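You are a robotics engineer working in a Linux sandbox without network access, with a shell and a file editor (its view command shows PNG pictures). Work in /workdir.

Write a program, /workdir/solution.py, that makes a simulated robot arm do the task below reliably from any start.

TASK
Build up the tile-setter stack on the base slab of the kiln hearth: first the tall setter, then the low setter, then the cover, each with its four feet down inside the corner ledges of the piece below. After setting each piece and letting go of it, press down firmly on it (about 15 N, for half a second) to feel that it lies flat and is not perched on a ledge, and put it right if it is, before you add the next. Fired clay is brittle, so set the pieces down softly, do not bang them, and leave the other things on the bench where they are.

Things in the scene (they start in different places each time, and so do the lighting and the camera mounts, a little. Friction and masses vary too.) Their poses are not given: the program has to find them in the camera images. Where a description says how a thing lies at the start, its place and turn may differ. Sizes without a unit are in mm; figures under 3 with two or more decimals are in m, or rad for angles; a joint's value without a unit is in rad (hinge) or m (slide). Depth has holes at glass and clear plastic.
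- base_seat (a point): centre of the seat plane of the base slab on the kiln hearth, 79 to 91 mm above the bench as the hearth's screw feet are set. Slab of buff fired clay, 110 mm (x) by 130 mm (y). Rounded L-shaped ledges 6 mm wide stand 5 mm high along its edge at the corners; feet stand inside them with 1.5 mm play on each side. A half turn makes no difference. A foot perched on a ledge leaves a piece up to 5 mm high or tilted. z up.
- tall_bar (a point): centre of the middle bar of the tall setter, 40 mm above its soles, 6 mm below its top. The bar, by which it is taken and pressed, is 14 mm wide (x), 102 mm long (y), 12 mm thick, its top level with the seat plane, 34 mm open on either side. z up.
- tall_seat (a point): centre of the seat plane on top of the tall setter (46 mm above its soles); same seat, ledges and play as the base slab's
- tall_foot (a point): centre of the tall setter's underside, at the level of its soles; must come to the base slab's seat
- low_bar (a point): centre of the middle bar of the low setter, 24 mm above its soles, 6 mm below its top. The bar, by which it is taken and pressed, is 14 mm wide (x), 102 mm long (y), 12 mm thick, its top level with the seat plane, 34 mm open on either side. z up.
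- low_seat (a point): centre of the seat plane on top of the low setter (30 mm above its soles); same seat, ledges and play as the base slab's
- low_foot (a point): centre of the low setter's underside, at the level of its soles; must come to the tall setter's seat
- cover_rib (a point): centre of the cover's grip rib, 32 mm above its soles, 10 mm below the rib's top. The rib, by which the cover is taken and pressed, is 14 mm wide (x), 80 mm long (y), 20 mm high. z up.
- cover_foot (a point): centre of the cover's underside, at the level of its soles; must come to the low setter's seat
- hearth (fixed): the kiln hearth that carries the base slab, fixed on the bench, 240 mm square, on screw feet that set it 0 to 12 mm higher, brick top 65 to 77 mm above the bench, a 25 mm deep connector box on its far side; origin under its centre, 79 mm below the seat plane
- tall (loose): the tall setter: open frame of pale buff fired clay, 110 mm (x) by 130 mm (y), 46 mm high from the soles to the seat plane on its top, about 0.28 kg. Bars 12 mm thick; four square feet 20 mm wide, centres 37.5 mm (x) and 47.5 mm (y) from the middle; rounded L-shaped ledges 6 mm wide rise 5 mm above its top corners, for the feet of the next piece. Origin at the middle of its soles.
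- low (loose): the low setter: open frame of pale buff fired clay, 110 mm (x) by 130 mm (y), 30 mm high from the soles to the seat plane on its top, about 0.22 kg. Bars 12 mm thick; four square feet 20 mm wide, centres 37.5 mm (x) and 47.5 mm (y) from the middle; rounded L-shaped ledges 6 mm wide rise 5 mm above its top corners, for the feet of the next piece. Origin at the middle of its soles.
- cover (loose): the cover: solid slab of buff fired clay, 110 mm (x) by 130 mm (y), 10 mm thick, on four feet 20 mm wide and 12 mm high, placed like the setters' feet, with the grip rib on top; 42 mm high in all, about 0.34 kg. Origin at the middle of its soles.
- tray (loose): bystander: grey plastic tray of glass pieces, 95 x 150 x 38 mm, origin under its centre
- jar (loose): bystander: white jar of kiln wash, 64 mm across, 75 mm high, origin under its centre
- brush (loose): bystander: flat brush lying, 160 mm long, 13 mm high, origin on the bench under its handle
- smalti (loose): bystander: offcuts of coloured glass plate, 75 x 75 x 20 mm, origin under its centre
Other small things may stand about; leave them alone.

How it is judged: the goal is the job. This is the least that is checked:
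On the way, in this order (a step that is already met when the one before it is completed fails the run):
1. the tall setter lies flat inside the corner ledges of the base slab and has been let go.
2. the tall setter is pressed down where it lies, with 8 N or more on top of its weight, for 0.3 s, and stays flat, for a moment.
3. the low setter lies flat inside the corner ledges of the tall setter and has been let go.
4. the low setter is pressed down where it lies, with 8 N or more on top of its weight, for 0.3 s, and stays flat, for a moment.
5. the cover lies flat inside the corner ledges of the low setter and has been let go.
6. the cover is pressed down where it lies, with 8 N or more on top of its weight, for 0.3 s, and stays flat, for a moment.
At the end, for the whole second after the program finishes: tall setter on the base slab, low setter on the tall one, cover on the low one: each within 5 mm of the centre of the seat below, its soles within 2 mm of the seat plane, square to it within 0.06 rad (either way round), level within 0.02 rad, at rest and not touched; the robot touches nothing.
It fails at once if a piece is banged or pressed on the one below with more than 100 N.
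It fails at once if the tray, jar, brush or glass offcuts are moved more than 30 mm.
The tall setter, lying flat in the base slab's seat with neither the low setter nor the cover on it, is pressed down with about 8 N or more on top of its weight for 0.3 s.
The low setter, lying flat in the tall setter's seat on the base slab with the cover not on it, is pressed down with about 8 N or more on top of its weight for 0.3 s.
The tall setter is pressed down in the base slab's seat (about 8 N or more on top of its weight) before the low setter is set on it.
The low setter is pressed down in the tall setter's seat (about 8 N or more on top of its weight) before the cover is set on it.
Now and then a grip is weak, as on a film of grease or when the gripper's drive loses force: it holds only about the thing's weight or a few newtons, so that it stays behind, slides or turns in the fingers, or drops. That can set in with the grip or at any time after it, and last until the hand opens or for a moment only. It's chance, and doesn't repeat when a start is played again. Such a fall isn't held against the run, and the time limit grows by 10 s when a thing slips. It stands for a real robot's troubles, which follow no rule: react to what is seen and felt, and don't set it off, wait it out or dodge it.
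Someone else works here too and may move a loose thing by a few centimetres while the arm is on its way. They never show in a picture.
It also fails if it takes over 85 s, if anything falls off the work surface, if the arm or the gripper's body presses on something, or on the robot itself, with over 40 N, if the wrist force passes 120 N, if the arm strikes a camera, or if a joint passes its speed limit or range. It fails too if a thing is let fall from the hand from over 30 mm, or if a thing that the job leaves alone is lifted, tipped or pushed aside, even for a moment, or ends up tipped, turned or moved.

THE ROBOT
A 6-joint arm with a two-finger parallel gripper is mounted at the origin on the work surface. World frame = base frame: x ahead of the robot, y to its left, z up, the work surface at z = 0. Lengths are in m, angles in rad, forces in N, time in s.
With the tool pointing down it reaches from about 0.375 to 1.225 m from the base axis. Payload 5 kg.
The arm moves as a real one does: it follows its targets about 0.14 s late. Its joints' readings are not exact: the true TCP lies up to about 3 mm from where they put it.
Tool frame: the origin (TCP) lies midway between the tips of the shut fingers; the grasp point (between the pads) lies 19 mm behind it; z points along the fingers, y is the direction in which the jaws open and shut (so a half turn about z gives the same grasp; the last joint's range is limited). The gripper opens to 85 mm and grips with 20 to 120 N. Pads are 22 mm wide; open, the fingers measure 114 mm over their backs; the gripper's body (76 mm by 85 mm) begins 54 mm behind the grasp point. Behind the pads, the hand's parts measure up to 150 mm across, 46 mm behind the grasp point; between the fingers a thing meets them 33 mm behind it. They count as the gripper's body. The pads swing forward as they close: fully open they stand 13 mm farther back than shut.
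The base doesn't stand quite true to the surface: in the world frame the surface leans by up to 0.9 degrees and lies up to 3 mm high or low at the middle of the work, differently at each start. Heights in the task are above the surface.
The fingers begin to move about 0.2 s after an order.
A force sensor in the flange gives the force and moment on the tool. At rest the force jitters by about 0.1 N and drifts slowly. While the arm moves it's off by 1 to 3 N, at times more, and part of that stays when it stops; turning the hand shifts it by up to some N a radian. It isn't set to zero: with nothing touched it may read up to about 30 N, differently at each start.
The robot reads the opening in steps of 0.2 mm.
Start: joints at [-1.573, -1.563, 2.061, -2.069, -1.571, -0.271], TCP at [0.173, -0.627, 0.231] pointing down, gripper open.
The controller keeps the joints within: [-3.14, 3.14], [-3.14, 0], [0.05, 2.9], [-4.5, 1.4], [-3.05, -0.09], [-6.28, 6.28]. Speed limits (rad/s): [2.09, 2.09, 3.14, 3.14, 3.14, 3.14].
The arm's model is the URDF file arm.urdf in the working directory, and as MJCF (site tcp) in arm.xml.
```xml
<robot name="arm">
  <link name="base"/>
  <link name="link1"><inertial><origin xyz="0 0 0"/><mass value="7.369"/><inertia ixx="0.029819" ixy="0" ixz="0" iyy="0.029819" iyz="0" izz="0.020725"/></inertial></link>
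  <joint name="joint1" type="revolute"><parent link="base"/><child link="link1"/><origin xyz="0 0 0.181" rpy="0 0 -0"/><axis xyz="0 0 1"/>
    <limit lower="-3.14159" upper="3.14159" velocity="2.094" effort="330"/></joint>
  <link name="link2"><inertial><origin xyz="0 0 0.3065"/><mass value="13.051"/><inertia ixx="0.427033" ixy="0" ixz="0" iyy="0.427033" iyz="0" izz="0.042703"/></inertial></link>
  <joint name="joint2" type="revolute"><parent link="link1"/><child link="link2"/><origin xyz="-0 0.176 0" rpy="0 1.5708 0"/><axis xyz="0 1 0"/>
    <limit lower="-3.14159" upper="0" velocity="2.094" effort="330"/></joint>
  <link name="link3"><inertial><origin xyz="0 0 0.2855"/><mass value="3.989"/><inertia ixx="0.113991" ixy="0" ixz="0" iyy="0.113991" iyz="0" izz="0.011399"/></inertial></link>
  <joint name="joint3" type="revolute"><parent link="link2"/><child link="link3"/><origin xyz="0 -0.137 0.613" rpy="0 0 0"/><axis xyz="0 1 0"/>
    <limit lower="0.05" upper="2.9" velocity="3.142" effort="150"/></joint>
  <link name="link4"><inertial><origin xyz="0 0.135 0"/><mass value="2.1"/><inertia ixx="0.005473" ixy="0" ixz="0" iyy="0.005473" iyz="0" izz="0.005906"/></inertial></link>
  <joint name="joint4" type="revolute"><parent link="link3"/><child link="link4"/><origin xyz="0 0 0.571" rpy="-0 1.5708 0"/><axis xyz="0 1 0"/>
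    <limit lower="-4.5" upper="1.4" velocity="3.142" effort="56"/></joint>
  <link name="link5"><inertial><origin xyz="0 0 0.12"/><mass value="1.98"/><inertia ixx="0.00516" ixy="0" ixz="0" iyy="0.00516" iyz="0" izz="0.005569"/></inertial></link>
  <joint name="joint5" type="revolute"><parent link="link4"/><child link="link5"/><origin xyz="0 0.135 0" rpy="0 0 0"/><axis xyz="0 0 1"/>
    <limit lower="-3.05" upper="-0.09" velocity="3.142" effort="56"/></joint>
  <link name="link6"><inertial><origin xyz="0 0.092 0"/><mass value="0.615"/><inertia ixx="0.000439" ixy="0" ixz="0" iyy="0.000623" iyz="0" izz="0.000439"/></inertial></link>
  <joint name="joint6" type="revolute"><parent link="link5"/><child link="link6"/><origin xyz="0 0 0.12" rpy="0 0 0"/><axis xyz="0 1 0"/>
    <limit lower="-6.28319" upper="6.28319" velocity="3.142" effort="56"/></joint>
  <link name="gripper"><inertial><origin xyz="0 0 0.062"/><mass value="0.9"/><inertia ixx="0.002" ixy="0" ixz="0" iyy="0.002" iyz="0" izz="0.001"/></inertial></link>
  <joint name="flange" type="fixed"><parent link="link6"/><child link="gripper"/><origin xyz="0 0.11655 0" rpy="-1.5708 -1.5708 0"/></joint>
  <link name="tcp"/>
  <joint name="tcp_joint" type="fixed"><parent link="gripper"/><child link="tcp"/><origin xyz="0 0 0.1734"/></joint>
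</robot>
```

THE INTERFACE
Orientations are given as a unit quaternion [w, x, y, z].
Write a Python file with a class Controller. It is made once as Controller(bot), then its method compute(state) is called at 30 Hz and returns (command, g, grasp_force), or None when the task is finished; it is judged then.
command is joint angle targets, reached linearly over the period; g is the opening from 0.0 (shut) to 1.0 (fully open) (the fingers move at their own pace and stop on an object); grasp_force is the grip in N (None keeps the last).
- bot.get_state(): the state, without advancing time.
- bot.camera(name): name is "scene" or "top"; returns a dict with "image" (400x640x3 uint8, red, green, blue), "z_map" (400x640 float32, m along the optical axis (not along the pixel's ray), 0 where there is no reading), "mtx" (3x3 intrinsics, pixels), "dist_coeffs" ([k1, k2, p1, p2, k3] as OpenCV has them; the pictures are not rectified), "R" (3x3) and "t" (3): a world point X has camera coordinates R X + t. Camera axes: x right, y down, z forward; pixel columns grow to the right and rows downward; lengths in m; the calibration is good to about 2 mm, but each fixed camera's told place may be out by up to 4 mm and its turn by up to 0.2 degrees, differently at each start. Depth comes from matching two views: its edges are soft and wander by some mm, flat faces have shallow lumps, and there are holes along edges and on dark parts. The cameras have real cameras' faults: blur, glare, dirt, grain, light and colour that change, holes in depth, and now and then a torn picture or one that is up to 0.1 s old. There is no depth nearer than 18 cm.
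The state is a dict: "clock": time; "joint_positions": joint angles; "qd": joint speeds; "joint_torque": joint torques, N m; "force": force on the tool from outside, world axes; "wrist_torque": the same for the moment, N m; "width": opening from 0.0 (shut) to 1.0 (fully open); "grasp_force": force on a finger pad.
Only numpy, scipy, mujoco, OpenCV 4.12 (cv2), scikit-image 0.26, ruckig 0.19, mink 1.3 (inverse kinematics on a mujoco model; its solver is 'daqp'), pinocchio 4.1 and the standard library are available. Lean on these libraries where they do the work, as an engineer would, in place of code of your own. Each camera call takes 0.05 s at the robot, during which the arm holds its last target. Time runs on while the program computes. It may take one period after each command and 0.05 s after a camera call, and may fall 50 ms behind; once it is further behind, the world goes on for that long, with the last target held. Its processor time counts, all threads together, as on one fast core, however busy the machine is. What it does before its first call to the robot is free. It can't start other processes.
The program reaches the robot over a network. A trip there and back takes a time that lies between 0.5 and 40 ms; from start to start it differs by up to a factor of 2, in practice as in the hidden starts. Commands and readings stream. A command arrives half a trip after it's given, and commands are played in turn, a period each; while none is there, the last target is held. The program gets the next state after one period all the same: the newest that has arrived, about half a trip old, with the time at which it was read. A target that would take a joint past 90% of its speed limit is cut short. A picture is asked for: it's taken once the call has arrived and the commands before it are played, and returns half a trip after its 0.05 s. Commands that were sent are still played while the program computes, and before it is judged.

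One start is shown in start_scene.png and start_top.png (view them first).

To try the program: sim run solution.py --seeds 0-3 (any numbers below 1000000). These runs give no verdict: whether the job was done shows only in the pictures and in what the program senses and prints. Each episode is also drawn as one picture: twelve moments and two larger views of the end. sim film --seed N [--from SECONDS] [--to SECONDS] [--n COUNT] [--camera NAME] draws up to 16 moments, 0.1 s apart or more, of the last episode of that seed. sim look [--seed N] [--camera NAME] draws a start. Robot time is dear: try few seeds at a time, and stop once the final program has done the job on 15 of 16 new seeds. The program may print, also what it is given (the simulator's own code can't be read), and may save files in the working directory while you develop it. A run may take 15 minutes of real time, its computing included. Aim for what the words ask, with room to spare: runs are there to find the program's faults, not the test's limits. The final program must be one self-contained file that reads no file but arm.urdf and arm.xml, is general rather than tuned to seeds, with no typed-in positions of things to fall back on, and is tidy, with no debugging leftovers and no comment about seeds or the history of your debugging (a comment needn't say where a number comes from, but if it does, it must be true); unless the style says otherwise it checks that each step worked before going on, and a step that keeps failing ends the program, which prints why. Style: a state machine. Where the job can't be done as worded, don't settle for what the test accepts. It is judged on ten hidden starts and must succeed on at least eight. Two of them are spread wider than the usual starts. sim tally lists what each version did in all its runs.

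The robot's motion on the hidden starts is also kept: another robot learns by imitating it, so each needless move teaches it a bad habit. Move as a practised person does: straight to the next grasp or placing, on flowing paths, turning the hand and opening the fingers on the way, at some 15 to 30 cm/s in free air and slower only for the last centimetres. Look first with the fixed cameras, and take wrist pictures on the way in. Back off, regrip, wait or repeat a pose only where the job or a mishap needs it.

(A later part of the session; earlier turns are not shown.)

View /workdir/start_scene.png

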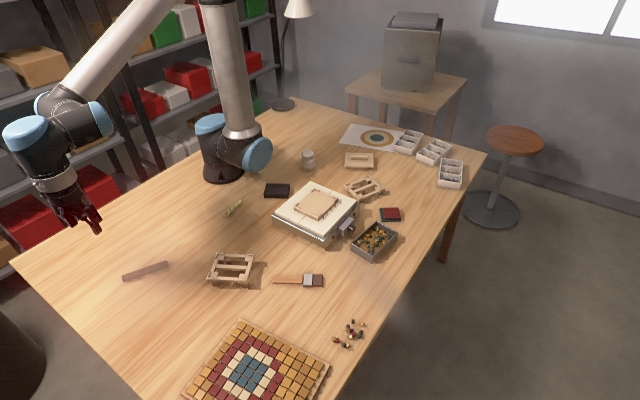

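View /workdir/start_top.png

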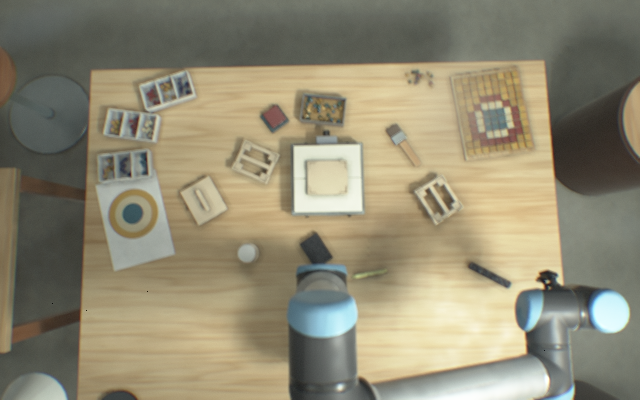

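```bash
cd /workdir; cat > dev/t6.py <<'E'
import pickle,numpy as np,cv2
for k in range(8):
    fr,st=pickle.load(open(f'data/cap{k}.pkl','rb'))
    for c in fr:
        G=np.array([cv2.GaussianBlur(d['image'].mean(2).astype('f4'),(0,0),1) for d in fr[c]]); G/=G.mean((1,2),keepdims=True); m=np.median(G,0)
        Z=np.array([d['z_map'] for d in fr[c]]); mz=np.median(Z,0)
        print(k,c,[ '%.3f/%.1f'%(np.abs(g-m).mean(1).max(), 1e3*np.median(np.abs(z-mz)[100:300,150:450],1).max()) for g,z in zip(G,Z)])
E
python dev/t6.py
```

```text
0 top ['0.002/3.3', '0.002/3.5', '0.002/3.8', '0.002/3.4', '0.002/3.2', '0.002/3.3']
0 scene ['0.094/5.2', '0.188/4.7', '0.184/6.1', '0.083/7.0', '0.204/6.7', '0.092/5.2']
1 top ['0.002/3.0', '0.002/3.1', '0.002/3.5', '0.002/3.4']
1 scene ['0.025/5.7', '0.010/7.1', '0.009/6.5', '0.027/6.3']
2 top ['0.045/2.9', '0.037/3.2', '0.032/3.0', '0.042/3.3']
2 scene ['0.029/4.7', '0.044/4.8', '0.021/5.2', '0.016/5.5']
3 top ['0.007/3.1', '0.008/2.9', '0.006/2.9', '0.006/3.1']
3 scene ['0.020/5.1', '0.042/5.1', '0.046/5.6', '0.020/5.0']
4 top ['0.047/3.4', '0.052/3.3', '0.053/3.3', '0.048/3.1']
4 scene ['0.041/5.5', '0.094/6.5', '0.089/5.9', '0.041/5.7']
5 top ['0.001/3.1', '0.001/3.1', '0.001/3.3', '0.001/3.4']
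5 scene ['0.037/6.0', '0.054/5.5', '0.042/5.6', '0.029/4.8']
6 top ['0.038/3.2', '0.068/3.1', '0.061/3.1', '0.039/3.2']
6 scene ['0.016/5.1', '0.011/6.1', '0.011/4.9', '0.014/4.7']
7 top ['0.009/3.1', '0.006/3.1', '0.006/3.0', '0.008/3.3']
7 scene ['0.012/5.1', '0.011/4.6', '0.010/4.8', '0.015/5.1']
```

```bash
cd /workdir; cat > solution.py <<'E'
"""Stacks the tall setter, the low setter and the cover on the base slab of the kiln hearth.

The fixed cameras place things only to some millimetres, and the seats leave 1.5 mm of play. So each piece
is seated by touch, corner first: tipped a little, one foot is lowered well inside the seat and moved out until
it meets both arms of that corner's ledge, and the piece is then levelled about that foot. After letting go, the
shut fingers press on the piece, and the height at which they stop tells whether it lies flat.

All poses are in the bench frame: the world frame, leaned so that z = 0 is the bench.
"""
from collections import Counter, deque
from enum import Enum, auto

import cv2
import mink
import mujoco
import numpy as np
from scipy import fft, ndimage
from scipy.optimize import least_squares
from scipy.spatial import ConvexHull
from scipy.spatial.distance import cdist
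from scipy.spatial.transform import Rotation

cv2.setNumThreads(1)

# ---------------------------------------------------------------- shapes and poses

UP = np.array([0.0, 0.0, 1.0])
CORNERS = [(1, 1), (1, -1), (-1, 1), (-1, -1)]
ORDER = ("tall", "low", "cover")
TOP = {"tall": 0.046, "low": 0.030, "cover": 0.042, "hearth": 0.079}  # seat plane or rib top above the origin
BRICK_TOP = 0.065
LEDGE = 0.005
FOOT_CORNER = np.array([0.0475, 0.0575, 0.0])  # outer corner of a sole


def box(x, y, width, length, bottom, top):
    """A box given in mm, as its two opposite corners in m."""
    return np.array([[x - width / 2, y - length / 2, bottom], [x + width / 2, y + length / 2, top]]) / 1000


def feet(height):
    return [box(37.5 * i, 47.5 * j, 20, 20, 0, height) for i, j in CORNERS]


def setter(top):
    low = top - 12
    bars = [box(x, 0, 14, 130, low, top) for x in (-48, 0, 48)]
    ends = [box(0, y, 110, 14, low, top) for y in (-58, 58)]
    corners = [box(40 * i, 50 * j, 30, 30, low, top + 1.5) for i, j in CORNERS]
    return np.array(bars + ends + corners + feet(low))


SHAPES = {
    "tall": setter(46),
    "low": setter(30),
    "cover": np.array([box(0, 0, 110, 130, 12, 22), box(0, 0, 14, 80, 22, 42)] + feet(12)),
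    "hearth": np.array([box(0, 0, 240, 240, 10, 55), box(0, 0, 220, 220, 55, 65), box(0, 0, 110, 130, 65, 79)]),
    "hand": np.array([box(0, 0, 62, 34, -5, 40), box(0, 0, 100, 44, 35, 55), box(0, 0, 140, 50, 50, 100),
                      box(0, 0, 92, 88, 68, 300)]),  # a generous outline, to blank the hand out of pictures
}


class Pose:
    """A place p and a turn R."""

    def __init__(self, p, R=np.eye(3)):
        self.p, self.R = np.array(p, float), R

    @classmethod
    def level(cls, p, yaw):
        return cls(p, Rotation.from_euler("z", yaw).as_matrix())

    @classmethod
    def turned(cls, p, turn):
        return cls(p, Rotation.from_rotvec(turn).as_matrix())

    @classmethod
    def from_vector(cls, vector):
        return cls(vector[:3], Rotation.from_euler("zyx", vector[3:]).as_matrix())

    def vector(self, near_yaw):
        """Place, yaw (within a half turn of near_yaw) and two tilts: the form in which paths are interpolated."""
        angles = Rotation.from_matrix(self.R).as_euler("zyx")
        angles[0] = near_yaw + (angles[0] - near_yaw + np.pi) % (2 * np.pi) - np.pi
        return np.r_[self.p, angles]

    def __matmul__(self, other):
        return Pose(self.point(other.p), self.R @ other.R)

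    def inverse(self):
        return Pose(-self.p @ self.R, self.R.T)

    def point(self, local):
        return self.p + np.asarray(local) @ self.R.T

    def local(self, point):
        return (point - self.p) @ self.R

    def shifted(self, shift):
        return Pose(self.p + shift, self.R)

    def facing(self, other):
        """This pose or its half turn, whichever is nearer to the other."""
        return self if np.trace((other.R.T @ self.R)[:2, :2]) >= 0 else Pose(self.p, self.R * [-1, -1, 1])

    @property
    def yaw(self):
        return np.arctan2(self.R[1, 0] - self.R[0, 1], self.R[0, 0] + self.R[1, 1])

    @property
    def tilt(self):
        return np.arccos(np.clip(self.R[2, 2], -1, 1))


def cast(name, pose, eye, rays):
    """How far along each ray from the eye the thing is met; infinite where it is missed."""
    bounds = (SHAPES[name] - pose.local(eye)).astype(np.float32)
    slopes = 1 / (pose.R.T.astype(np.float32) @ rays.reshape(-1, 3).T + np.float32(1e-9))
    enter, leave = np.float32(0), np.float32(np.inf)
    for axis in range(3):
        a, b = bounds[:, 0, axis, None] * slopes[axis], bounds[:, 1, axis, None] * slopes[axis]
        enter, leave = np.maximum(enter, np.minimum(a, b)), np.minimum(leave, np.maximum(a, b))
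    return np.where(enter < leave, enter, np.float32(np.inf)).min(0).reshape(rays.shape[:-1])


def inside(name, pose, points, margin):
    """Which points lie in the thing's bounding box, widened by the margin."""
    local = pose.local(points)
    return ((local > SHAPES[name].min((0, 1)) - margin) & (local < SHAPES[name].max((0, 1)) + margin)).all(-1)


# ---------------------------------------------------------------- vision

WORK_MIDDLE = np.array([0.6, 0.0, 0.0])  # middle of the region that is searched
WORK_REACH = (0.38, 0.62)
DEPTH_BLUR = 1.3  # pixels
GOOD_FIT = 0.45  # largest misfit at which a thing counts as found
FLAT, RAISED, HELD, FREE = [0, 1, 5], [0, 1, 2, 5], [0, 1, 2, 3], [0, 1, 2, 3, 4, 5]  # shifts and turns to fit


class Camera:
    """A fixed camera's geometry."""

    def __init__(self, shot):
        self.mtx, self.dist = np.array(shot["mtx"]), np.array(shot["dist_coeffs"], float)
        self.R = np.array(shot["R"])
        self.eye = -self.R.T @ shot["t"]
        rows, cols = shot["z_map"].shape
        pixels = np.mgrid[1.5:cols:4, 1.5:rows:4].T
        xy = cv2.undistortPoints(pixels.reshape(-1, 1, 2), self.mtx, self.dist).reshape(pixels.shape)
        self.block_rays = np.dstack([xy, np.ones(xy.shape[:2])]) @ self.R
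        self.plane = self.find_bench(shot["z_map"])
        self.rays = self.scale = None

    def find_bench(self, depth):
        """The bench as this camera's depth has it: its two slopes and its height at the middle of the work."""
        blocks = depth.reshape(len(self.block_rays), 4, -1, 4)
        points = (self.eye + self.block_rays * blocks.mean((1, 3))[..., None])[blocks.min((1, 3)) > 0] - WORK_MIDDLE
        points = points[(np.abs(points - [-0.05, 0, 0]) < [0.35, 0.55, 0.03]).all(1)]
        terms = np.c_[points[:, :2], np.ones(len(points))]
        plane = np.array([0, 0, np.median(points[:, 2])])
        for band in (0.015, 0.010, 0.008, 0.008, 0.008):
            near = np.abs(terms @ plane - points[:, 2]) < band
            plane = np.linalg.lstsq(terms[near], points[near, 2], rcond=None)[0]
        return plane

    def enter_bench_frame(self, bench):
        """Make the bench read z = 0, blaming most of its misreading on the mount and the rest on the depth scale."""
        normal = np.array([-self.plane[0], -self.plane[1], 1.0])
        measured = (self.plane[2] - normal @ (self.eye - WORK_MIDDLE)) / (self.block_rays @ normal)
        self.eye, self.R = bench.local(self.eye) - 0.7 * self.plane[2] * UP, self.R @ bench.R
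        rays = self.block_rays @ bench.R
        self.rays = cv2.resize(rays.astype(np.float32), None, fx=4, fy=4)
        self.scale = cv2.resize((-self.eye[2] / rays[..., 2] / measured).astype(np.float32), None, fx=4, fy=4)

    def project(self, points):
        seen = (points - self.eye) @ self.R.T
        x, y = seen[..., 0] / seen[..., 2], seen[..., 1] / seen[..., 2]
        k1, k2, p1, p2, k3 = self.dist
        r2 = x * x + y * y
        radial = 1 + r2 * (k1 + r2 * (k2 + r2 * k3))
        u = x * radial + 2 * p1 * x * y + p2 * (r2 + 2 * x * x)
        v = y * radial + 2 * p2 * x * y + p1 * (r2 + 2 * y * y)
        return (np.stack([u, v], -1) * np.diag(self.mtx)[:2] + self.mtx[:2, 2]).astype(np.float32)


class View:
    """What one camera saw: colour, and for each pixel the height above the bench at which its ray ended."""

    def __init__(self, camera, shots):
        self.camera, self.images = camera, [shot["image"] for shot in shots]
        count = sum((shot["z_map"] > 0).astype(np.float32) for shot in shots)
        self.depth = sum(shot["z_map"] for shot in shots) / np.maximum(count, 1) * camera.scale
        self.valid = count > 0
        self.height = np.where(self.valid, np.float32(camera.eye[2]) + self.depth * camera.rays[..., 2], 0)

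    def points(self, mask):
        return self.camera.eye + self.camera.rays[mask] * self.depth[mask][:, None]

    def sample(self, points, ceiling):
        """The heights seen towards a grid of points, and whether each was read and lies below the ceiling."""
        pixels = self.camera.project(points)
        usable = (self.valid & (self.height < ceiling)).astype(np.float32)
        weight = cv2.remap(usable, pixels, None, cv2.INTER_LINEAR)
        height = cv2.remap(self.height * usable, pixels, None, cv2.INTER_LINEAR) / np.maximum(weight, 1e-3)
        return height, weight > 0.4


def grid(centre, reach, z, cell):
    """Points on a level grid round the centre, indexed [x, y]."""
    nx, ny = (np.broadcast_to(reach, 2) / cell).astype(int)
    x, y = np.mgrid[-nx:nx + 1, -ny:ny + 1] * cell
    return np.dstack([x + centre[0], y + centre[1], np.full(x.shape, z)]).astype(np.float32)


def search(view, name, centre, reach, yaws, avoid=()):
    """The level pose near the centre, and at its height, whose outline best matches the heights seen."""
    half = np.abs(SHAPES[name][..., :2]).max((0, 1)) + 0.010
    floor, eye, radius = centre[2], view.camera.eye, np.hypot(*half)
    cell = 0.012 if name == "hearth" else 0.005
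    area, patch = (grid(centre, r, floor + 0.8 * TOP[name], cell) for r in (np.add(reach, radius), radius))
    height, known = view.sample(area, floor + TOP[name] + 0.03)
    known, height = known.astype(np.float32), np.maximum(height - np.float32(floor), 0)
    unseen_cost = (1 - known) * (0.3 * TOP[name]) ** 2
    size = [fft.next_fast_len(n, real=True) for n in height.shape]
    terms = fft.rfft2(np.array([known * height ** 2 + unseen_cost, known * height, known]), size)
    rim = len(patch) // 2
    places = area[rim:-rim, rim:-rim, :2]
    barred = sum(np.linalg.norm(places - pose.p[:2], axis=-1) < 0.07 for pose in avoid)
    rays = patch - eye.astype(np.float32)
    matches = []
    for yaw in yaws:
        pose = Pose.level(centre, yaw)
        shape = np.maximum(eye[2] - floor + cast(name, pose, eye, rays) * rays[..., 2], 0)
        shape = cv2.GaussianBlur(shape.astype(np.float32), (0, 0), 0.004 / cell)
        mask = (np.abs(pose.local(patch)[..., :2]) < half).all(-1)
        template = np.array([mask, -2 * shape * mask, shape ** 2 * mask], np.float32) / int(mask.sum())
        cost = fft.irfft2((terms * fft.rfft2(template, size).conj()).sum(0), size)
        cost = cost[:places.shape[0], :places.shape[1]] + barred
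        matches.append((cost.min(), yaw, *places.reshape(-1, 2)[cost.argmin()]))
    _, yaw, x, y = min(matches)
    return Pose.level([x, y, floor], yaw)


class Window:
    """The part of a view round one thing, for comparing the heights seen with those a pose predicts."""

    def __init__(self, view, name, pose, others):
        self.camera, self.name = view.camera, name
        eye, far = self.camera.eye, SHAPES[name].max((0, 1))
        hull = pose.point([far * (i, j, k) for i, j in CORNERS for k in (0, 1)])
        pixels, size = self.camera.project(hull), view.height.shape[::-1]
        u0, v0 = np.clip(pixels.min(0) - 5, 0, np.subtract(size, 4)).astype(int)
        u1, v1 = np.clip(pixels.max(0) + 6, (u0 + 4, v0 + 4), size).astype(int)
        self.rays, self.seen, valid = (a[v0:v1, u0:u1] for a in (self.camera.rays, view.height, view.valid))
        self.fine = self.rays if name == "hearth" else cv2.resize(self.rays, None, fx=2, fy=2)
        self.behind = (-eye[2] / self.fine[..., 2]).astype(np.float32)
        self.usable = valid & ~ndimage.binary_dilation(self.seen > hull[:, 2].max() + 0.02, iterations=2)
        for other, other_pose in others.items():
            if other == "hand":
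                self.usable &= np.isinf(cast(other, other_pose, eye, self.rays))
            elif np.linalg.norm(other_pose.p - pose.p) < 0.4:
                self.behind = np.minimum(self.behind, cast(other, other_pose, eye, self.fine))
        self.background = self.heights(self.behind)

    def blurred(self, fine):
        coarse = cv2.resize(fine, self.seen.shape[::-1], interpolation=cv2.INTER_AREA)
        return cv2.GaussianBlur(coarse, (0, 0), DEPTH_BLUR)

    def heights(self, depth):
        return self.blurred(np.float32(self.camera.eye[2]) + depth * self.fine[..., 2])

    def compare(self, pose):
        """For the thing's visible pixels: the residual, its derivative by the pose, and the residual without it."""
        camera = self.camera
        depth = cast(self.name, pose, camera.eye, self.fine)
        met = depth < self.behind
        depth = np.minimum(depth, self.behind)
        predicted, share = self.heights(depth), self.blurred(met.astype(np.float32))
        keep = (share > 0.02) & self.usable
        rays, share, axis = self.rays[keep], share[keep], camera.R[2]
        own_depth = self.blurred(depth * met)[keep] / share
        by_shift = (share * rays[:, 2])[:, None] * axis
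        for k in range(2):
            focal = camera.mtx[k, k]
            slope = (np.gradient(predicted, axis=1 - k)[keep] - share * own_depth * camera.R[k, 2] / focal
                     - (1 - share) * np.gradient(self.background, axis=1 - k)[keep])
            flow = focal * (camera.R[k] - (rays @ camera.R[k])[:, None] * axis) / own_depth[:, None]
            by_shift -= slope[:, None] * flow
        by_turn = np.cross(camera.eye + rays * own_depth[:, None] - pose.p, by_shift)
        return ((self.seen - predicted)[keep], np.hstack([by_shift @ pose.R, by_turn @ pose.R]),
                (self.seen - self.background)[keep])


def refine(views, name, pose, others, freedom=FLAT, rounds=5):
    """Fit a pose to the depth in the views. Also gives the misfit: 0 at best, 1 or more if nothing is seen there."""
    windows = [Window(view, name, pose, others) for view in views]
    damping = np.diag(np.repeat([2, 0.004], 3)[freedom])
    for _ in range(rounds):
        residual, jacobian, without = map(np.concatenate, zip(*(window.compare(pose) for window in windows)))
        if len(residual) < 150:
            return pose, np.inf
        jacobian = jacobian[:, freedom]
        weighted = jacobian.T / (1 + (residual / 0.010) ** 2)
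        step = np.zeros(6)
        step[freedom] = np.linalg.solve(weighted @ jacobian + damping, weighted @ residual)
        pose = pose @ Pose.turned(step[:3], step[3:])
        if np.abs(step * np.repeat([1, 0.06], 3)).max() < 0.0003:
            break
    return pose, np.abs(residual).sum() / np.abs(without).sum()


def hearth_rise(views, hearth):
    """How far the screw feet raise the hearth: its flat tops measured against the bench round it."""
    local = grid((0, 0), 0.22, 0.0, 0.006)
    off_slab = (np.abs(local[..., :2]) - [0.055, 0.065]).max(-1)
    out = np.abs(local[..., :2]).max(-1)
    top = (off_slab < -0.012) | ((off_slab > 0.018) & (out < 0.098))
    local[..., 2] = np.where(off_slab < 0, TOP["hearth"], BRICK_TOP) * top
    rises = []
    for view in views:
        height, known = view.sample(hearth.point(local), 0.12)
        bench = known & (out > 0.14) & (height < 0.009)
        rises.append(np.median((height - local[..., 2])[known & top]) - np.median(height[bench]))
    return np.clip(np.mean(rises), 0, 0.012)


def align_brick(view, hearth):
    """Set the hearth's place and turn by the edges of its white brick, which colour shows more truly than depth."""
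    along, out = np.linspace(-0.099, 0.099, 100), np.arange(0.098, 0.122, 0.0005)
    normals = np.array([[1, 0, 0], [0, 1, 0], [-1, 0, 0], [0, -1, 0]])
    local = (normals[:, None, None] * out[:, None] + np.cross(UP, normals)[:, None, None] * along[:, None, None]
             + BRICK_TOP * UP).reshape(-1, len(out), 3)
    terms = np.c_[np.repeat(normals[:, :2], 20, 0), -np.tile(along[2::5], 4), np.ones(80)]
    for _ in range(2):
        pixels = view.camera.project(hearth.point(local))
        grey = sum(cv2.remap(image, pixels, None, cv2.INTER_CUBIC).sum(-1, dtype=np.float32) for image in view.images)
        fall = np.maximum(-np.gradient(cv2.GaussianBlur(grey, (0, 0), 2), axis=1), 0).reshape(80, 5, -1).mean(1)
        peak = np.maximum(fall - 0.6 * fall.max(1, keepdims=True), 0) + 1e-9
        edge = peak @ out / peak.sum(1)
        x, y, turn, _ = least_squares(lambda v: terms @ v - edge, [0, 0, 0, np.median(edge)], lambda v: terms,
                                      loss="cauchy", f_scale=0.0007, x_scale=[1, 1, 10, 1], max_nfev=12).x
        hearth = hearth @ Pose.level([x, y, 0], turn)
    return hearth


class Scene:
    """The bench and the things on it, as the two fixed cameras show them."""

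    def __init__(self, bot):
        self.bot = bot
        shots = {"top": [], "scene": []}
        for name in 2 * list(shots):
            shots[name].append(bot.camera(name))
        self.cameras = {name: Camera(taken[0]) for name, taken in shots.items()}
        slope = np.mean([camera.plane for camera in self.cameras.values()], 0)
        self.bench = Pose.turned(WORK_MIDDLE, [slope[1], -slope[0], 0]) @ Pose(-WORK_MIDDLE)
        for camera in self.cameras.values():
            camera.enter_bench_frame(self.bench)
        views = [View(self.cameras[name], taken) for name, taken in shots.items()]
        self.things = {}
        self.find_hearth(views)
        for name in ORDER:
            self.find_piece(views, name)
        self.fixtures = {view.camera: self.without_pieces(view) for view in views}
        self.clutter = self.standing_points(views[0])

    def find_hearth(self, views):
        """Find the hearth, and shift both cameras to agree on the mean of where they saw it."""
        pose = search(views[0], "hearth", WORK_MIDDLE + 0.006 * UP, WORK_REACH, np.radians(np.arange(-63, 64, 9)))
        pose, misfit = refine(views[:1], "hearth", pose, {}, RAISED)
        if misfit < GOOD_FIT:
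            pose.p[2] = hearth_rise(views, pose)
            seen = [align_brick(views[0], pose), align_brick(views[1], refine(views[1:], "hearth", pose, {})[0])]
            hearth = Pose.level(np.mean([own.p for own in seen], 0), np.mean([own.yaw for own in seen]))
            for view, own in zip(views, seen):
                view.camera.eye = view.camera.eye + hearth.p - own.p
            self.things["hearth"] = hearth

    def find_piece(self, views, name):
        """Find a piece on the bench, passing over look-alikes that fit badly."""
        avoid = list(self.things.values())
        for _ in range(3):
            guess = search(views[0], name, WORK_MIDDLE, WORK_REACH, np.radians(np.arange(0, 180, 12)), avoid)
            pose, misfit = refine(views, name, guess, self.things)
            if misfit < GOOD_FIT:
                self.things[name] = pose
                return
            avoid.append(guess)

    def without_pieces(self, view):
        """The view's heights with the pieces taken away and everything else grown a little."""
        height, raised = view.height.copy(), view.height > 0.005
        points = view.points(raised)
        pieces = sum(inside(name, pose, points, 0.012) for name, pose in self.things.items() if name != "hearth")
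        height[raised] *= pieces == 0
        return cv2.dilate(height, np.ones((5, 5)))

    @staticmethod
    def standing_points(view):
        """A thinned cloud of everything that stands on the bench."""
        standing = (view.height > 0.015) & (view.height < 0.11)
        standing[::2] = standing[:, ::2] = False
        return view.points(standing)

    def obstacles(self, carried=None):
        """Points that a path has to pass over: the clutter, and the top corners of the things whose pose is known."""
        tops = [pose.point([SHAPES[name].max((0, 1)) * (i, j, 1) for i, j in CORNERS]) + LEDGE * UP
                for name, pose in self.things.items() if name not in (carried, "hearth")]
        own = inside(carried, self.things[carried], self.clutter, 0.015) if carried else np.zeros(len(self.clutter))
        return np.vstack([self.clutter[own == 0]] + tops)

    def look(self, camera):
        return View(self.cameras[camera], [self.bot.camera(camera)])

    def others(self, name, hand):
        return {other: pose for other, pose in self.things.items() if other != name} | {"hand": hand}

    def recheck(self, name, hand):
        """Look whether a piece still lies where it did. Gives its new pose if it has been moved, else None."""
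        view, old, others = self.look("scene"), self.things[name], self.others(name, hand)
        pose, misfit = refine([view], name, old, others, rounds=3)
        if misfit > 0.3 or np.linalg.norm(pose.p - old.p) > 0.005:
            guess = search(view, name, old.p, 0.06, old.yaw + np.radians(np.arange(-36, 37, 12)))
            fits = [refine([view], name, start, others) for start in (pose, guess)]
            pose, misfit = min(fits, key=lambda fit: fit[1])
        change = old.inverse() @ pose
        moved = np.linalg.norm(change.p) > 0.007 or abs(change.yaw) > 0.15
        return pose if moved and misfit < GOOD_FIT else None

    def see_held(self, name, expected, hand):
        """The pose of the piece in the fingers, in which it can shift and pitch; None if it can't be made out."""
        view, others = self.look("scene"), self.others(name, hand)
        pose, misfit = refine([view], name, expected, others, HELD)
        if misfit > 0.2 or np.linalg.norm(pose.p - expected.p) > 0.008:
            starts = [pose] + [expected @ Pose([0, y, 0]) for y in (-0.02, 0.02)]
            starts += [hand @ Pose.turned([0, 0, 0], [pitch, 0, 0]) @ hand.inverse() @ expected for pitch in (-0.4, 0.4)]
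            pose, misfit = min((refine([view], name, start, others, HELD, 7) for start in starts), key=lambda fit: fit[1])
        return pose if misfit < GOOD_FIT else None

    def find_fallen(self, name, near, hand, cameras):
        """The pose, tilted or not, of a piece that was lost near a place; None if it can't be made out."""
        views, others = [self.look(camera) for camera in cameras], self.others(name, hand)
        points = []
        for view in views:
            new = (view.height > self.fixtures[view.camera] + 0.010) & (view.height < 0.25)
            points.append(view.points(ndimage.binary_opening(new, np.ones((2, 2)))))
        points = np.vstack(points)
        points = points[np.linalg.norm(points[:, :2] - near[:2], axis=1) < 0.3]
        for other, pose in others.items():
            if other != "hearth":
                points = points[~inside(other, pose, points, 0.008)]
        if len(points) < 100:
            return None
        sample = points[::len(points) // 100]
        centre = sample[(cdist(sample, points) < 0.07).sum(1).argmax()]
        for _ in range(3):
            cluster = points[np.linalg.norm(points - centre, axis=1) < 0.095]
            centre = cluster.mean(0)
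        normal = np.linalg.svd(cluster - centre, full_matrices=False)[2][2]
        lean = Rotation.align_vectors([normal * np.sign(normal[2])], [UP])[0].as_matrix()
        body = 0.018 if name == "cover" else TOP[name] - 0.010
        fits = [refine(views, name, Pose(centre, lean) @ Pose.level(-body * UP, yaw), others, FREE, 2)
                for yaw in np.radians(np.arange(0, 180, 15))]
        fits = [refine(views, name, pose, others, FREE, 10) for pose, _ in sorted(fits, key=lambda fit: fit[1])[:3]]
        pose, misfit = min(fits, key=lambda fit: fit[1])
        if pose.tilt < 0.12 and pose.p[2] < 0.008:
            pose, misfit = refine(views, name, Pose.level(pose.p * [1, 1, 0], pose.yaw), others)
        return pose if misfit < GOOD_FIT else None


# ---------------------------------------------------------------- motion

DT = 1 / 30
CRUISE_SPEED = 0.28
TURN_LENGTH = 0.2  # m of path that a radian of turning counts for
NEAREST_REACH = 0.42  # paths bow out to stay this far from the base axis
CLEARANCE = 0.03
TOOL_IN_HAND = np.array([[0.0, 1, 0], [1, 0, 0], [0, 0, -1]])  # hand frame: x along the jaws, z up the fingers


class Arm:
    """Kinematics between joint angles and the hand's pose (origin at the TCP)."""

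    def __init__(self):
        self.model = mujoco.MjModel.from_xml_path("arm.xml")
        self.data = mujoco.MjData(self.model)
        self.commanded = mink.Configuration(self.model)
        self.task = mink.FrameTask("tcp", "site", position_cost=1.0, orientation_cost=1.0)
        self.bench = Pose([0, 0, 0])

    def hand(self, joints):
        self.data.qpos[:] = joints
        mujoco.mj_kinematics(self.model, self.data)
        site = self.data.site("tcp")
        return self.bench.inverse() @ Pose(site.xpos, site.xmat.reshape(3, 3) @ TOOL_IN_HAND)

    def joints(self, hand):
        world = self.bench @ hand
        self.task.set_target(mink.SE3.from_rotation_and_translation(mink.SO3.from_matrix(world.R @ TOOL_IN_HAND), world.p))
        for _ in range(2):
            self.commanded.integrate_inplace(mink.solve_ik(self.commanded, [self.task], 1.0, "daqp", damping=1e-8), 1.0)
        return self.commanded.q.copy()


def timed(waypoints, speeds, blend):
    """One goal per period along the waypoints, with start, stop and corners rounded over the blend time."""
    waypoints = np.array(waypoints)
    steps = np.diff(waypoints, axis=0)
    lengths = np.maximum(np.linalg.norm(steps[:, :3], axis=1), TURN_LENGTH * np.linalg.norm(steps[:, 3:], axis=1))
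    times = np.r_[0, np.cumsum(lengths / speeds + 1e-9)]
    kernel = np.hanning(round(blend / DT) + 2)[1:-1]
    ticks = np.arange(2 - len(kernel), np.ceil(times[-1] / DT) + len(kernel)) * DT
    return np.array([np.convolve(np.interp(ticks, times, axis), kernel / kernel.sum(), "valid") for axis in waypoints.T]).T


def route(start, end, obstacles, radius, hang):
    """The shortest way over the obstacles for a load of that radius, hanging that far below the TCP."""
    share = np.linspace(0, 1, 41)
    way = start + share[:, None] * (end - start)
    span = np.linalg.norm(end[:2] - start[:2])
    if span < 0.03:
        return timed([start, end], CRUISE_SPEED / 2, 0.3)
    reach = np.linalg.norm(way[:, :2], axis=1)
    bulge = 4 * share * (1 - share)
    bow = np.max((min(NEAREST_REACH, reach[0], reach[-1]) - reach)[1:-1] / bulge[1:-1], initial=0)
    way[:, :2] += bow * bulge[:, None] * way[:, :2] / reach[:, None]
    floor = np.where(cdist(way[:, :2], obstacles[:, :2]) < radius, obstacles[:, 2], 0).max(1) + hang + CLEARANCE
    floor[[0, -1]] = np.maximum(floor[[0, -1]], [start[2], end[2] + 0.02])
    outline = np.r_[np.c_[share, floor], [[0, -1], [1, -1]]]
    ridge = np.sort(ConvexHull(outline).vertices)[:-2]
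    way[:, 2] = np.interp(share, share[ridge], floor[ridge])
    return timed([start, *way, end], np.r_[0.2, np.full(40, CRUISE_SPEED), 0.14], 0.4)


# ---------------------------------------------------------------- the job

FULL_WIDTH = 0.085
ENTRY_WIDTH = 0.035  # leaves as much room to the bar inside the fingers as to the frame outside them
RELEASE_WIDTH = 0.026
GRIP = 60.0
GRASP_DEPTH = {"tall": 0.024, "low": 0.021, "cover": 0.015}  # fingertips below the top of the bar or rib
HOVER = 0.035  # fingertips above a piece for the last look at it
SEAT_HOVER = 0.022  # leading foot above the seat for the look at the held piece
SEAT_TILT = np.array([0.07, 0.08])  # slopes along x and y that keep the three other feet above the ledges
INSET = 0.006  # how far inside its corner the leading foot comes down
SKIM = 0.0015  # its height above the seat while it feels for the ledge
WALL_GAP = 0.0009  # from where the ledge is felt back to the middle of the play
SENSOR_HEIGHT = 0.29  # the point to which the wrist moment refers, above the TCP
PRESS_FORCE = 15.0
PRESS_TIME = 0.5
STIFFNESS = 20e3  # N/m of the arm bearing on the stack
PERCHED = 0.0013  # half of what two feet on a ledge raise the middle of a piece
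MAX_TRIES = 4


class State(Enum):
    SURVEY = auto()
    REACH = auto()
    GRASP = auto()
    CARRY = auto()
    SEAT = auto()
    RELEASE = auto()
    PRESS = auto()
    RECOVER = auto()
    WITHDRAW = auto()
    DONE = auto()
    FAILED = auto()


class Controller:
    """The state machine. Each state is a generator that yields once per period and returns the next state."""

    def __init__(self, bot):
        self.bot, self.arm = bot, Arm()
        self.handlers = {
            State.SURVEY: self.survey, State.REACH: self.reach, State.GRASP: self.grasp, State.CARRY: self.carry,
            State.SEAT: self.seat, State.RELEASE: self.release, State.PRESS: self.press,
            State.RECOVER: self.recover, State.WITHDRAW: self.withdraw,
        }
        self.scene = None
        self.placed = 0  # pieces that have been pressed and found flat
        self.tries = Counter()
        self.target = None  # the seat to be filled, where the arm finds it
        self.bench_height = 0.0  # where the arm finds the bench
        self.in_hand = None  # the held piece's pose in the hand frame
        self.top_felt = False  # whether the piece's top was touched before it was grasped
        self.grip_faltered = False
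        self.lead = np.array([1, 1, 0])  # the corner that is seated first
        self.set_flat = False  # whether all soles were felt to reach the level of the leading foot
        self.forces, self.moments, self.goals = deque(maxlen=12), deque(maxlen=12), deque(maxlen=2)
        self.goal, self.opening = np.zeros(6), FULL_WIDTH
        self.state, self.action = State.SURVEY, self.survey()

    def compute(self, state):
        self.sense(state)
        if self.state in (State.CARRY, State.SEAT):
            self.grip_faltered |= self.grip < 0.7 * GRIP
            if self.width < 0.006:
                self.enter(self.retry("slipped out of the fingers", State.RECOVER))
        while self.state not in (State.DONE, State.FAILED):
            try:
                next(self.action)
            except StopIteration as finished:
                self.enter(finished.value)
            else:
                self.goals.append(self.goal.copy())
                return self.arm.joints(Pose.from_vector(self.goal)), self.opening / FULL_WIDTH, GRIP
        return None

    def enter(self, state):
        self.state = state
        if state in self.handlers:
            self.action = self.handlers[state]()

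    def retry(self, trouble, state):
        """Go to the state that deals with the trouble, or give up if it keeps coming back."""
        self.tries[trouble] += 1
        if self.tries[trouble] >= MAX_TRIES:
            return self.fail(f"{trouble}, {MAX_TRIES} times")
        print(f"{self.name}: {trouble}")
        return state

    def fail(self, reason):
        print(f"Stopped at the {self.name} piece: {reason}")
        return State.FAILED

    @property
    def name(self):
        return ORDER[self.placed]

    # ------------------------------------------------------------ sensing and moving

    def sense(self, state):
        self.joints = np.array(state["joint_positions"])
        self.hand = self.arm.hand(self.joints)
        self.width, self.grip = state["width"] * FULL_WIDTH, state["grasp_force"]
        self.forces.append(np.array(state["force"]))
        self.moments.append(np.array(state["wrist_torque"]))

    def resting_load(self):
        """The upward force a moment ago. The sensor has no fixed zero, so contact is judged against this."""
        return np.median([force[2] for force in list(self.forces)[:8]])

    def load(self, zero=None):
        return self.forces[-1][2] - (self.resting_load() if zero is None else zero)

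    def side_force(self):
        """The force at the soles along the seat's axes, read from the moment, which is far less noisy."""
        mx, my, _ = self.moments[-1] @ self.target.R
        return np.array([-my, mx]) / (SENSOR_HEIGHT - self.in_hand.p[2])

    @property
    def aim(self):
        return Pose.from_vector(self.goal)

    def vector(self, hand):
        return hand.vector(self.goal[3])

    def holding(self, piece):
        """The hand pose that puts the held piece at a pose."""
        return piece @ self.in_hand.inverse()

    def follow(self, path, limit=np.inf, zero=None):
        """Play a path. Returns False, and stays where the hand is, if the load passes the limit."""
        for goal in path:
            if self.load(zero) > limit:
                self.goal = self.vector(self.hand)
                return False
            self.goal = goal.copy()
            yield
        return True

    def move(self, hands, speeds, blend=0.3, limit=np.inf, zero=None):
        return self.follow(timed([self.goal] + [self.vector(hand) for hand in hands], speeds, blend), limit, zero)

    def lower(self, speed, depth, limit, zero=None):
        """Go straight down until the load passes the limit. Returns whether it did."""
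        return not (yield from self.move([self.aim.shifted(-depth * UP)], speed, 0.1, limit, zero))

    def wait(self, seconds, until=lambda: False):
        for _ in range(round(seconds / DT)):
            if until():
                return True
            yield
        return until()

    def brake(self):
        step = self.goals[-1] - self.goals[0]
        yield from self.follow(self.goal + np.cumsum(np.linspace(0.9, 0.1, 7))[:, None] * step)

    # ------------------------------------------------------------ states

    def survey(self):
        """Find the bench, the hearth and the three pieces."""
        self.scene = Scene(self.bot)
        self.arm.bench = self.scene.bench
        self.arm.commanded.update(self.joints)
        self.goal = self.vector(self.arm.hand(self.joints))
        missing = [name for name in ("hearth", *ORDER) if name not in self.scene.things]
        if missing:
            yield
            return self.retry(f"could not find {', '.join(missing)}", State.SURVEY)
        self.target = self.scene.things["hearth"].shifted(TOP["hearth"] * UP)
        return State.REACH

    def above_piece(self, height):
        """The hand square over the piece's bar, its fingertips that high above it."""
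        piece = self.scene.things[self.name].facing(self.aim).shifted(self.bench_height * UP)
        return piece @ Pose((TOP[self.name] + height) * UP)

    def reach(self):
        """Travel to the piece, and look once more in case it has been moved meanwhile."""
        path = route(self.goal, self.vector(self.above_piece(HOVER)), self.scene.obstacles(), 0.08, 0.0)
        yield from self.follow(path[:6])
        self.opening = ENTRY_WIDTH
        yield from self.follow(path[6:])
        if self.scene.things[self.name].p[2] == 0:
            moved = self.scene.recheck(self.name, self.aim)
            if moved:
                print(f"{self.name}: it has been moved")
                self.scene.things[self.name] = moved
        self.top_felt = False
        return State.GRASP

    def grasp(self):
        """Lower the fingers either side of the bar and close them."""
        name, depth = self.name, GRASP_DEPTH[self.name]
        height = min(0.009, self.above_piece(0).local(self.aim.p)[2])
        way = [self.above_piece(height + 0.012), self.above_piece(height), self.above_piece(-depth)]
        sideways = np.linalg.norm(way[0].local(self.aim.p)[:2]) > 0.004
        if not (yield from self.move(way[not sideways:], [0.12, 0.12, 0.035][not sideways:], limit=6.0)):
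            reached = -self.above_piece(0).local(self.hand.p)[2]
            if reached < depth - 0.008:
                self.goal[2] += 0.004
                yield from self.move([self.aim @ Pose((reached + HOVER) * UP)], 0.15)
                return self.retry("the fingers met something on the way down", State.RECOVER)
            self.goal[2] += 0.003
        self.in_hand = Pose((self.above_piece(0).local(self.aim.p)[2] + TOP[name]) * -UP)
        while True:
            self.opening = 0.0
            yield from self.wait(0.8, lambda: self.grip > 0.8 * GRIP or self.width < 0.006)
            if not 0.009 < self.width < 0.017:
                self.opening = ENTRY_WIDTH
                yield from self.wait(0.6, lambda: self.width > ENTRY_WIDTH - 0.003)
                yield from self.move([self.above_piece(HOVER)], 0.15)
                return self.retry("the fingers did not close on the bar", State.RECOVER)
            if self.grip > 0.8 * GRIP:
                self.grip_faltered = False
                return State.CARRY
            if self.retry("the grip is weak", State.GRASP) is State.FAILED:
                return State.FAILED
            self.opening = RELEASE_WIDTH
            yield from self.wait(0.6, lambda: self.width > RELEASE_WIDTH - 0.003)

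    def tipped(self, height):
        """The piece tipped onto its leading corner, that corner inside the seat's and that high above it."""
        inset = INSET + 0.004 * self.tries["the leading foot found no ledge"]
        corner = FOOT_CORNER * self.lead
        slope = SEAT_TILT * self.lead[:2]
        place = corner - inset * self.lead + height * UP
        return self.target @ Pose.turned(place, [-slope[1], slope[0], 0]) @ Pose(-corner)

    def carry(self):
        """Take the piece over the seat, turning and tipping it on the way, and see how it sits in the fingers."""
        name, piece = self.name, self.aim @ self.in_hand
        self.target = self.target.facing(piece)
        self.lead = np.append(np.sign(self.target.R[:2, :2].T @ [1, 1]), 0)
        hang = -self.in_hand.p[2] + 0.085 * np.sin(piece.tilt)
        path = route(self.goal, self.vector(self.holding(self.tipped(SEAT_HOVER))), self.scene.obstacles(name), 0.115, hang)
        extra = np.zeros(len(path))  # a piece that may have slid down the pads is given more room
        for k, goal in enumerate(path):
            if self.grip_faltered and not extra.any():
                extra[k:] = 0.02 * np.sin(np.minimum(np.arange(1, len(path) - k + 1) / 12, 1) * np.pi / 2) ** 2
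            self.goal = goal + extra[k] * np.eye(6)[2]
            yield
        self.inspect()
        return State.SEAT

    def inspect(self):
        """Correct the piece's pose in the hand by a picture: partly for small errors, which may be the camera's."""
        expected = self.aim @ self.in_hand
        seen = self.scene.see_held(self.name, expected, self.aim)
        if seen is None:
            return
        seat_seen = self.scene.things[("hearth", *ORDER)[self.placed]].p
        seen = seen.shifted((self.target.p - seat_seen) * [1, 1, 0])
        error = expected.inverse() @ seen
        shift, turn = error.p, Rotation.from_matrix(error.R).as_rotvec()
        slipped = self.grip_faltered or shift[2] < -0.008 or abs(turn[0]) > 0.1
        if slipped:
            print(f"{self.name}: it may have moved in the fingers")
            self.top_felt = False
        else:
            shift, turn = shift * np.where(np.abs(shift) > 0.007, [1, 1, 0], [0.6, 0.6, 0]), np.zeros(3)
        self.in_hand = self.in_hand @ Pose.turned(shift, turn)
        self.grip_faltered = False

    def seat(self):
        """Touch the seat with the leading foot, feel for its corner, level the piece and set it down."""
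        way = [self.holding(self.tipped(height)) for height in (0.012, 0.005, -0.014)]
        path = timed([self.goal] + [self.vector(hand) for hand in way], [0.06, 0.04, 0.012], 0.25)
        near = path[:, 2] < way[1].p[2]
        if (yield from self.follow(path[~near], 3.0)) and (yield from self.follow(path[near], 1.4)):
            yield from self.lift_clear()
            return self.retry("the leading foot found no seat", State.SEAT)
        zero = self.resting_load()
        corner = FOOT_CORNER * self.lead
        seat_level = (self.hand @ self.in_hand).point(corner)[2]
        self.goal[:] = self.vector(Pose(self.hand.p + SKIM * UP, way[-1].R))
        if not (yield from self.feel_for_corner()):
            yield from self.lift_clear()
            return self.retry("the leading foot found no ledge", State.SEAT)
        level = Pose((self.aim @ self.in_hand).point(corner), self.target.R) @ Pose(-corner)
        yield from self.move([self.holding(level)], 0.05, limit=4.0, zero=zero)
        yield from self.lower(0.005, 0.012, 4.0, zero)
        piece = self.hand @ self.in_hand
        self.set_flat = abs(piece.p[2] - seat_level) < PERCHED and not self.grip_faltered
        self.scene.things[self.name] = Pose([*piece.p[:2], seat_level], self.target.R)
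        return State.RELEASE

    def lift_clear(self):
        yield from self.move([self.holding(self.tipped(0.0)).shifted(SEAT_HOVER * UP)], 0.05)
        self.inspect()

    def feel_for_corner(self):
        """Move the leading foot outwards until it has met the ledge along both axes. Returns whether it has."""
        outward = (self.target.R * self.lead).T[:2]
        start, seeking = self.goal[:3].copy(), np.array([True, True])
        zero = self.resting_side_force()
        while seeking.any():
            yield from self.wait(0.1)
            for tick in range(90):
                push = (zero - self.side_force()) * self.lead[:2]
                if tick >= 4:
                    if (push * seeking).max() > 0.3:
                        break
                    zero = zero + 0.2 * (self.side_force() - zero)
                if np.max(outward @ (self.goal[:3] - start)) > 0.022:
                    return False
                self.goal[:3] += 0.010 * DT * seeking @ outward
                yield
            axis = np.argmax(push * seeking)
            self.goal[:3] += (outward @ (self.hand.p - self.goal[:3]) * seeking) @ outward - WALL_GAP * outward[axis]
            seeking[axis] = False
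        return True

    def resting_side_force(self):
        mx, my, _ = np.median(list(self.moments)[:8], 0) @ self.target.R
        return np.array([-my, mx]) / (SENSOR_HEIGHT - self.in_hand.p[2])

    def release(self):
        """Let go, and bring the fingertips just above the bar."""
        self.opening = RELEASE_WIDTH
        if not (yield from self.wait(1.0, lambda: self.width > 0.016 and self.grip < 2)):
            return self.fail("the fingers do not open")
        piece = self.scene.things[self.name]
        top = (self.target.p[2] if self.placed else piece.p[2]) + TOP[self.name]
        room = 0.004 if self.placed and self.set_flat else 0.008
        yield from self.move([Pose([*self.goal[:2], top + room], piece.R)], 0.1)
        return State.PRESS

    def press(self):
        """Press on the bar with the shut fingers, and judge by its height whether the piece lies flat."""
        name, piece = self.name, self.scene.things[self.name]
        self.opening = 0.0
        yield from self.wait(0.8, lambda: self.width < 0.012)
        if not (yield from self.lower(0.007, 0.025, 3.0)) or self.width > 0.004:
            return self.retry("it was not where it had been set down", State.RECOVER)
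        zero = self.resting_load()
        self.goal[2] -= 0.7 * PRESS_FORCE / STIFFNESS
        heights = []
        for tick in range(60):
            yield
            if tick >= 5:
                self.goal[2] -= 0.12 * (PRESS_FORCE - self.load(zero)) / STIFFNESS
            heights = heights + [self.hand.p[2]] if self.load(zero) > 0.8 * PRESS_FORCE else []
            if len(heights) * DT >= PRESS_TIME:
                break
        else:
            return self.retry("it gave way under the press", State.RECOVER)
        soles = heights[-1] - TOP[name]
        if self.placed:
            excess = soles - self.target.p[2]
            flat = excess < PERCHED
        else:  # until the first piece's top has been felt, the depth of the grasp on it is known less well
            excess = soles - piece.p[2]
            flat = self.set_flat and excess < (PERCHED if self.top_felt else 0.0035)
        if not flat or heights[0] - heights[-1] > PERCHED:
            self.scene.things[name] = Pose([*self.hand.p[:2], soles - self.bench_height], piece.R)
            self.top_felt, self.opening = True, ENTRY_WIDTH
            yield from self.move([self.aim.shifted(0.005 * UP)], 0.05)
            yield from self.wait(0.8, lambda: self.width > ENTRY_WIDTH - 0.004)
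            return self.retry("it was not felt to lie flat", State.GRASP)
        print(f"{name}: lies flat ({1000 * excess:+.1f} mm at {self.load(zero):.0f} N)")
        self.accept(piece, soles)
        return State.REACH if self.placed < len(ORDER) else State.WITHDRAW

    def accept(self, piece, soles):
        """Make the piece just pressed the next seat."""
        hearth = self.scene.things["hearth"]
        stacked = hearth.shifted((TOP["hearth"] + sum(TOP[name] for name in ORDER[:self.placed])) * UP)
        self.scene.things[self.name] = stacked
        self.bench_height = soles - stacked.p[2]
        self.target = Pose([*piece.p[:2], soles + TOP[self.name]], piece.R)
        self.placed += 1
        self.tries.clear()

    def recover(self):
        """Find a piece that is not where it should be, first from here, then with the arm out of the way."""
        name, near = self.name, self.hand.p
        yield from self.brake()
        self.opening = ENTRY_WIDTH
        clear = max(self.goal[2], self.target.p[2] + 0.1)
        yield from self.move([Pose.level([*self.goal[:2], clear], self.goal[3])], CRUISE_SPEED)
        pose = self.scene.find_fallen(name, near, self.aim, ["scene"])
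        if pose is None:
            aside = Pose.level([0, 0, 0], -0.6) @ Pose([*self.goal[:2], 0.25], self.aim.R)
            yield from self.move([aside], CRUISE_SPEED, 0.4)
            pose = self.scene.find_fallen(name, near, self.aim, ["top", "scene"])
        if pose is None:
            return self.fail("it can't be found lying on its feet")
        if pose.tilt > 1.0 or np.linalg.norm(pose.p[:2]) < 0.36:
            return self.fail("it lies where the hand can't take it")
        self.scene.things[name] = pose
        return State.REACH

    def withdraw(self):
        """Lift the hand off the finished stack."""
        yield from self.move([self.aim.shifted(0.06 * UP)], 0.2)
        print("The stack is complete")
        return State.DONE
E
cat > dev/wrap.py <<'E'


import pickle, os
np.set_printoptions(precision=1, suppress=True)
class _Bot:
    def __init__(s, bot, c): s.bot=bot; s.c=c; s.shots=[]
    def camera(s, n):
        d=s.bot.camera(n); c=s.c
        s.shots.append(dict(cam=n, shot=d, clock=s.bot.get_state()['clock'], state=c.state.name, goal=c.goal.copy(), placed=c.placed,
            things={k:(v.p.copy(),v.R.copy()) for k,v in c.scene.things.items()} if c.scene else None, in_hand=(c.in_hand.p.copy(),c.in_hand.R.copy()) if c.in_hand else None)); return d
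    def get_state(s): return s.bot.get_state()
_C=Controller
class Controller(_C):
    def __init__(s, bot):
        s.log=[]; s.t=0; s.ev=[]; super().__init__(_Bot(bot, s))
    def retry(s,t,st): print('   [%.1f]'%s.t,end=' '); return super().retry(t,st)
    def inspect(s):
        sh=s.scene.see_held; exp=s.aim@s.in_hand; a=s.in_hand
        def spy(*x):
            r=sh(*x); s.seen=r; return r
        s.scene.see_held=spy; super().inspect(); del s.scene.see_held
        if s.seen is None: print('   held: not seen'); return
        e=exp.inverse()@s.seen
        print('   [%.1f] held raw'%s.t,e.p*1e3,'pitch %.3f'%Rotation.from_matrix(e.R).as_rotvec()[0],'applied',(a.inverse()@s.in_hand).p*1e3)
    def feel_for_corner(s):
        g=s.goal.copy(); t=s.t; z=(s.hand@s.in_hand).point(FOOT_CORNER*s.lead)[2]; s.zl=z
        r=yield from super().feel_for_corner()
        print('   [%.1f] touch dz %.1f'%(t,(z-s.target.p[2])*1e3),'slid-inset',((s.goal-g)[:3]@s.target.R*s.lead)[:2]*1e3-INSET*1e3,r,'%.1fs'%(s.t-t),'lead',s.lead[:2]); return r
    def release(s):
        H=s.scene.things['hearth']
        print('   [%.1f] set dz %.1f'%(s.t,((s.hand@s.in_hand).p[2]-s.zl)*1e3),s.set_flat,'tilt %.3f'%(s.hand@s.in_hand).tilt,'hand-hearth',H.local(s.hand.p)[:2]*1e3)
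        return (yield from super().release())
    def accept(s,*a):
        super().accept(*a)
        if s.placed==1: print('   bench %.1f'%(s.bench_height*1e3),'planes',[round(c.plane[2]*1e3,1).item() for c in s.scene.cameras.values()],'rise %.1f'%(s.scene.things['hearth'].p[2]*1e3))
    def compute(s, st):
        s.t=st['clock']
        try: r=super().compute(st)
        except Exception:
            import traceback; print(traceback.format_exc()); r=None
        s.log.append(dict(st, goal=s.goal.copy(), at=s.vector(s.hand), tag=s.state.name, g=s.opening/FULL_WIDTH))
        if r is None or s.t>84:
            k=0
            while True:
                try: f=open(f'/workdir/data/r{k}.pkl','xb'); break
                except FileExistsError: k+=1
            H=s.scene.things['hearth']
            pickle.dump((s.log,s.bot.shots,dict(hearth=(H.p,H.yaw))),f); f.close(); print('   log',k); return None
        return r
E
cat > dev/go.sh <<'E'
cd /workdir; cat solution.py dev/wrap.py $2 > dev/logged.py; sim run dev/logged.py --seeds $1
E
cat > dev/t7.py <<'E'
import sys,pickle,time; sys.path.insert(0,'.')
import solution as S, numpy as np
np.set_printoptions(precision=1,suppress=True)
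class Bot:
    def __init__(s,fr): s.fr=fr; s.n={'top':0,'scene':0}
    def camera(s,c): s.n[c]+=1; return s.fr[c][s.n[c]-1]
r0=S.refine
def spy(v,n,*a,**k):
    r=r0(v,n,*a,**k); print('  %s %.2f'%(n,r[1]),end=''); return r
S.refine=spy
if __name__=='__main__':
  for k in range(8):
    b=Bot(pickle.load(open(f'data/cap{k}.pkl','rb'))[0]); t=time.process_time(); sc=S.Scene(b); print(' t',time.process_time()-t,len(sc.clutter))
    print({n:(p.p*1e3,round(np.degrees(p.yaw).item(),1)) for n,p in sc.things.items()})
E
OMP_NUM_THREADS=1 OPENBLAS_NUM_THREADS=1 python dev/t7.py
```

```text
  hearth 0.09  hearth 0.08  tall 0.27  low 0.29  cover 0.20 t 2.254402633 4188
{'hearth': (array([545.3, -61. ,   0.5]), -13.9), 'tall': (array([409.2, 363.6,   0. ]), 128.0), 'low': (array([ 572., -393.,    0.]), 26.7), 'cover': (array([680.2, 209.5,   0. ]), 127.8)}
  hearth 0.09  hearth 0.08  tall 0.26  low 0.37  cover 0.21 t 2.05753936 4395
{'hearth': (array([536.1,  -3.4,   2.1]), 12.9), 'tall': (array([ 534.5, -319.3,    0. ]), 97.1), 'low': (array([571.7, 353.3,   0. ]), 32.4), 'cover': (array([421.5, 217.8,   0. ]), 38.9)}
  hearth 0.07  hearth 0.08  tall 0.27  low 0.31  cover 0.18 t 1.6473225529999986 4312
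{'hearth': (array([527.9, -59. ,   8.7]), -11.6), 'tall': (array([528.1, 363.2,   0. ]), 102.7), 'low': (array([653.9, 198.5,   0. ]), 19.5), 'cover': (array([ 361.4, -285.9,    0. ]), 164.7)}
  hearth 0.08  hearth 0.07  tall 0.30  low 0.35  cover 0.21 t 0.8221879370000007 4990
{'hearth': (array([514.3, -67. ,   9.1]), 2.4), 'tall': (array([619.5, 257.4,   0. ]), 39.2), 'low': (array([393.6, 323.7,   0. ]), 149.3), 'cover': (array([ 486. , -397.7,    0. ]), 145.6)}
  hearth 0.09  hearth 0.07  tall 0.25  low 0.36  cover 0.22 t 0.6924599340000004 4632
{'hearth': (array([558.6, -44.3,  10.4]), -12.0), 'tall': (array([ 511.1, -285.3,    0. ]), 65.6), 'low': (array([672., 204.,   0.]), -4.6), 'cover': (array([436.8, 294.6,   0. ]), 58.1)}
  hearth 0.08  hearth 0.07  tall 0.28  low 0.35  cover 0.20 t 0.7546824100000009 4243
{'hearth': (array([552.2, -19.5,   4.2]), -6.2), 'tall': (array([471.5, 331.7,   0. ]), 87.2), 'low': (array([ 371.2, -392.1,    0. ]), 92.7), 'cover': (array([643.3, 273.6,   0. ]), 96.9)}
  hearth 0.10  hearth 0.08  tall 0.28  low 0.39  cover 0.19 t 0.9033394179999998 4409
{'hearth': (array([540.3, -59.7,   4. ]), -3.5), 'tall': (array([399.5, 397.1,   0. ]), 29.5), 'low': (array([620. , 153.3,   0. ]), 71.2), 'cover': (array([ 384.4, -403.2,    0. ]), 95.5)}
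  hearth 0.08  hearth 0.07  tall 0.31  low 0.29  cover 0.21 t 0.6944015479999983 4493
{'hearth': (array([510.8, -19.2,   1.1]), -6.6), 'tall': (array([554.8, 404.5,   0. ]), 32.5), 'low': (array([542.1, 196.4,   0. ]), 88.6), 'cover': (array([ 409.1, -330.7,    0. ]), -0.7)}
```

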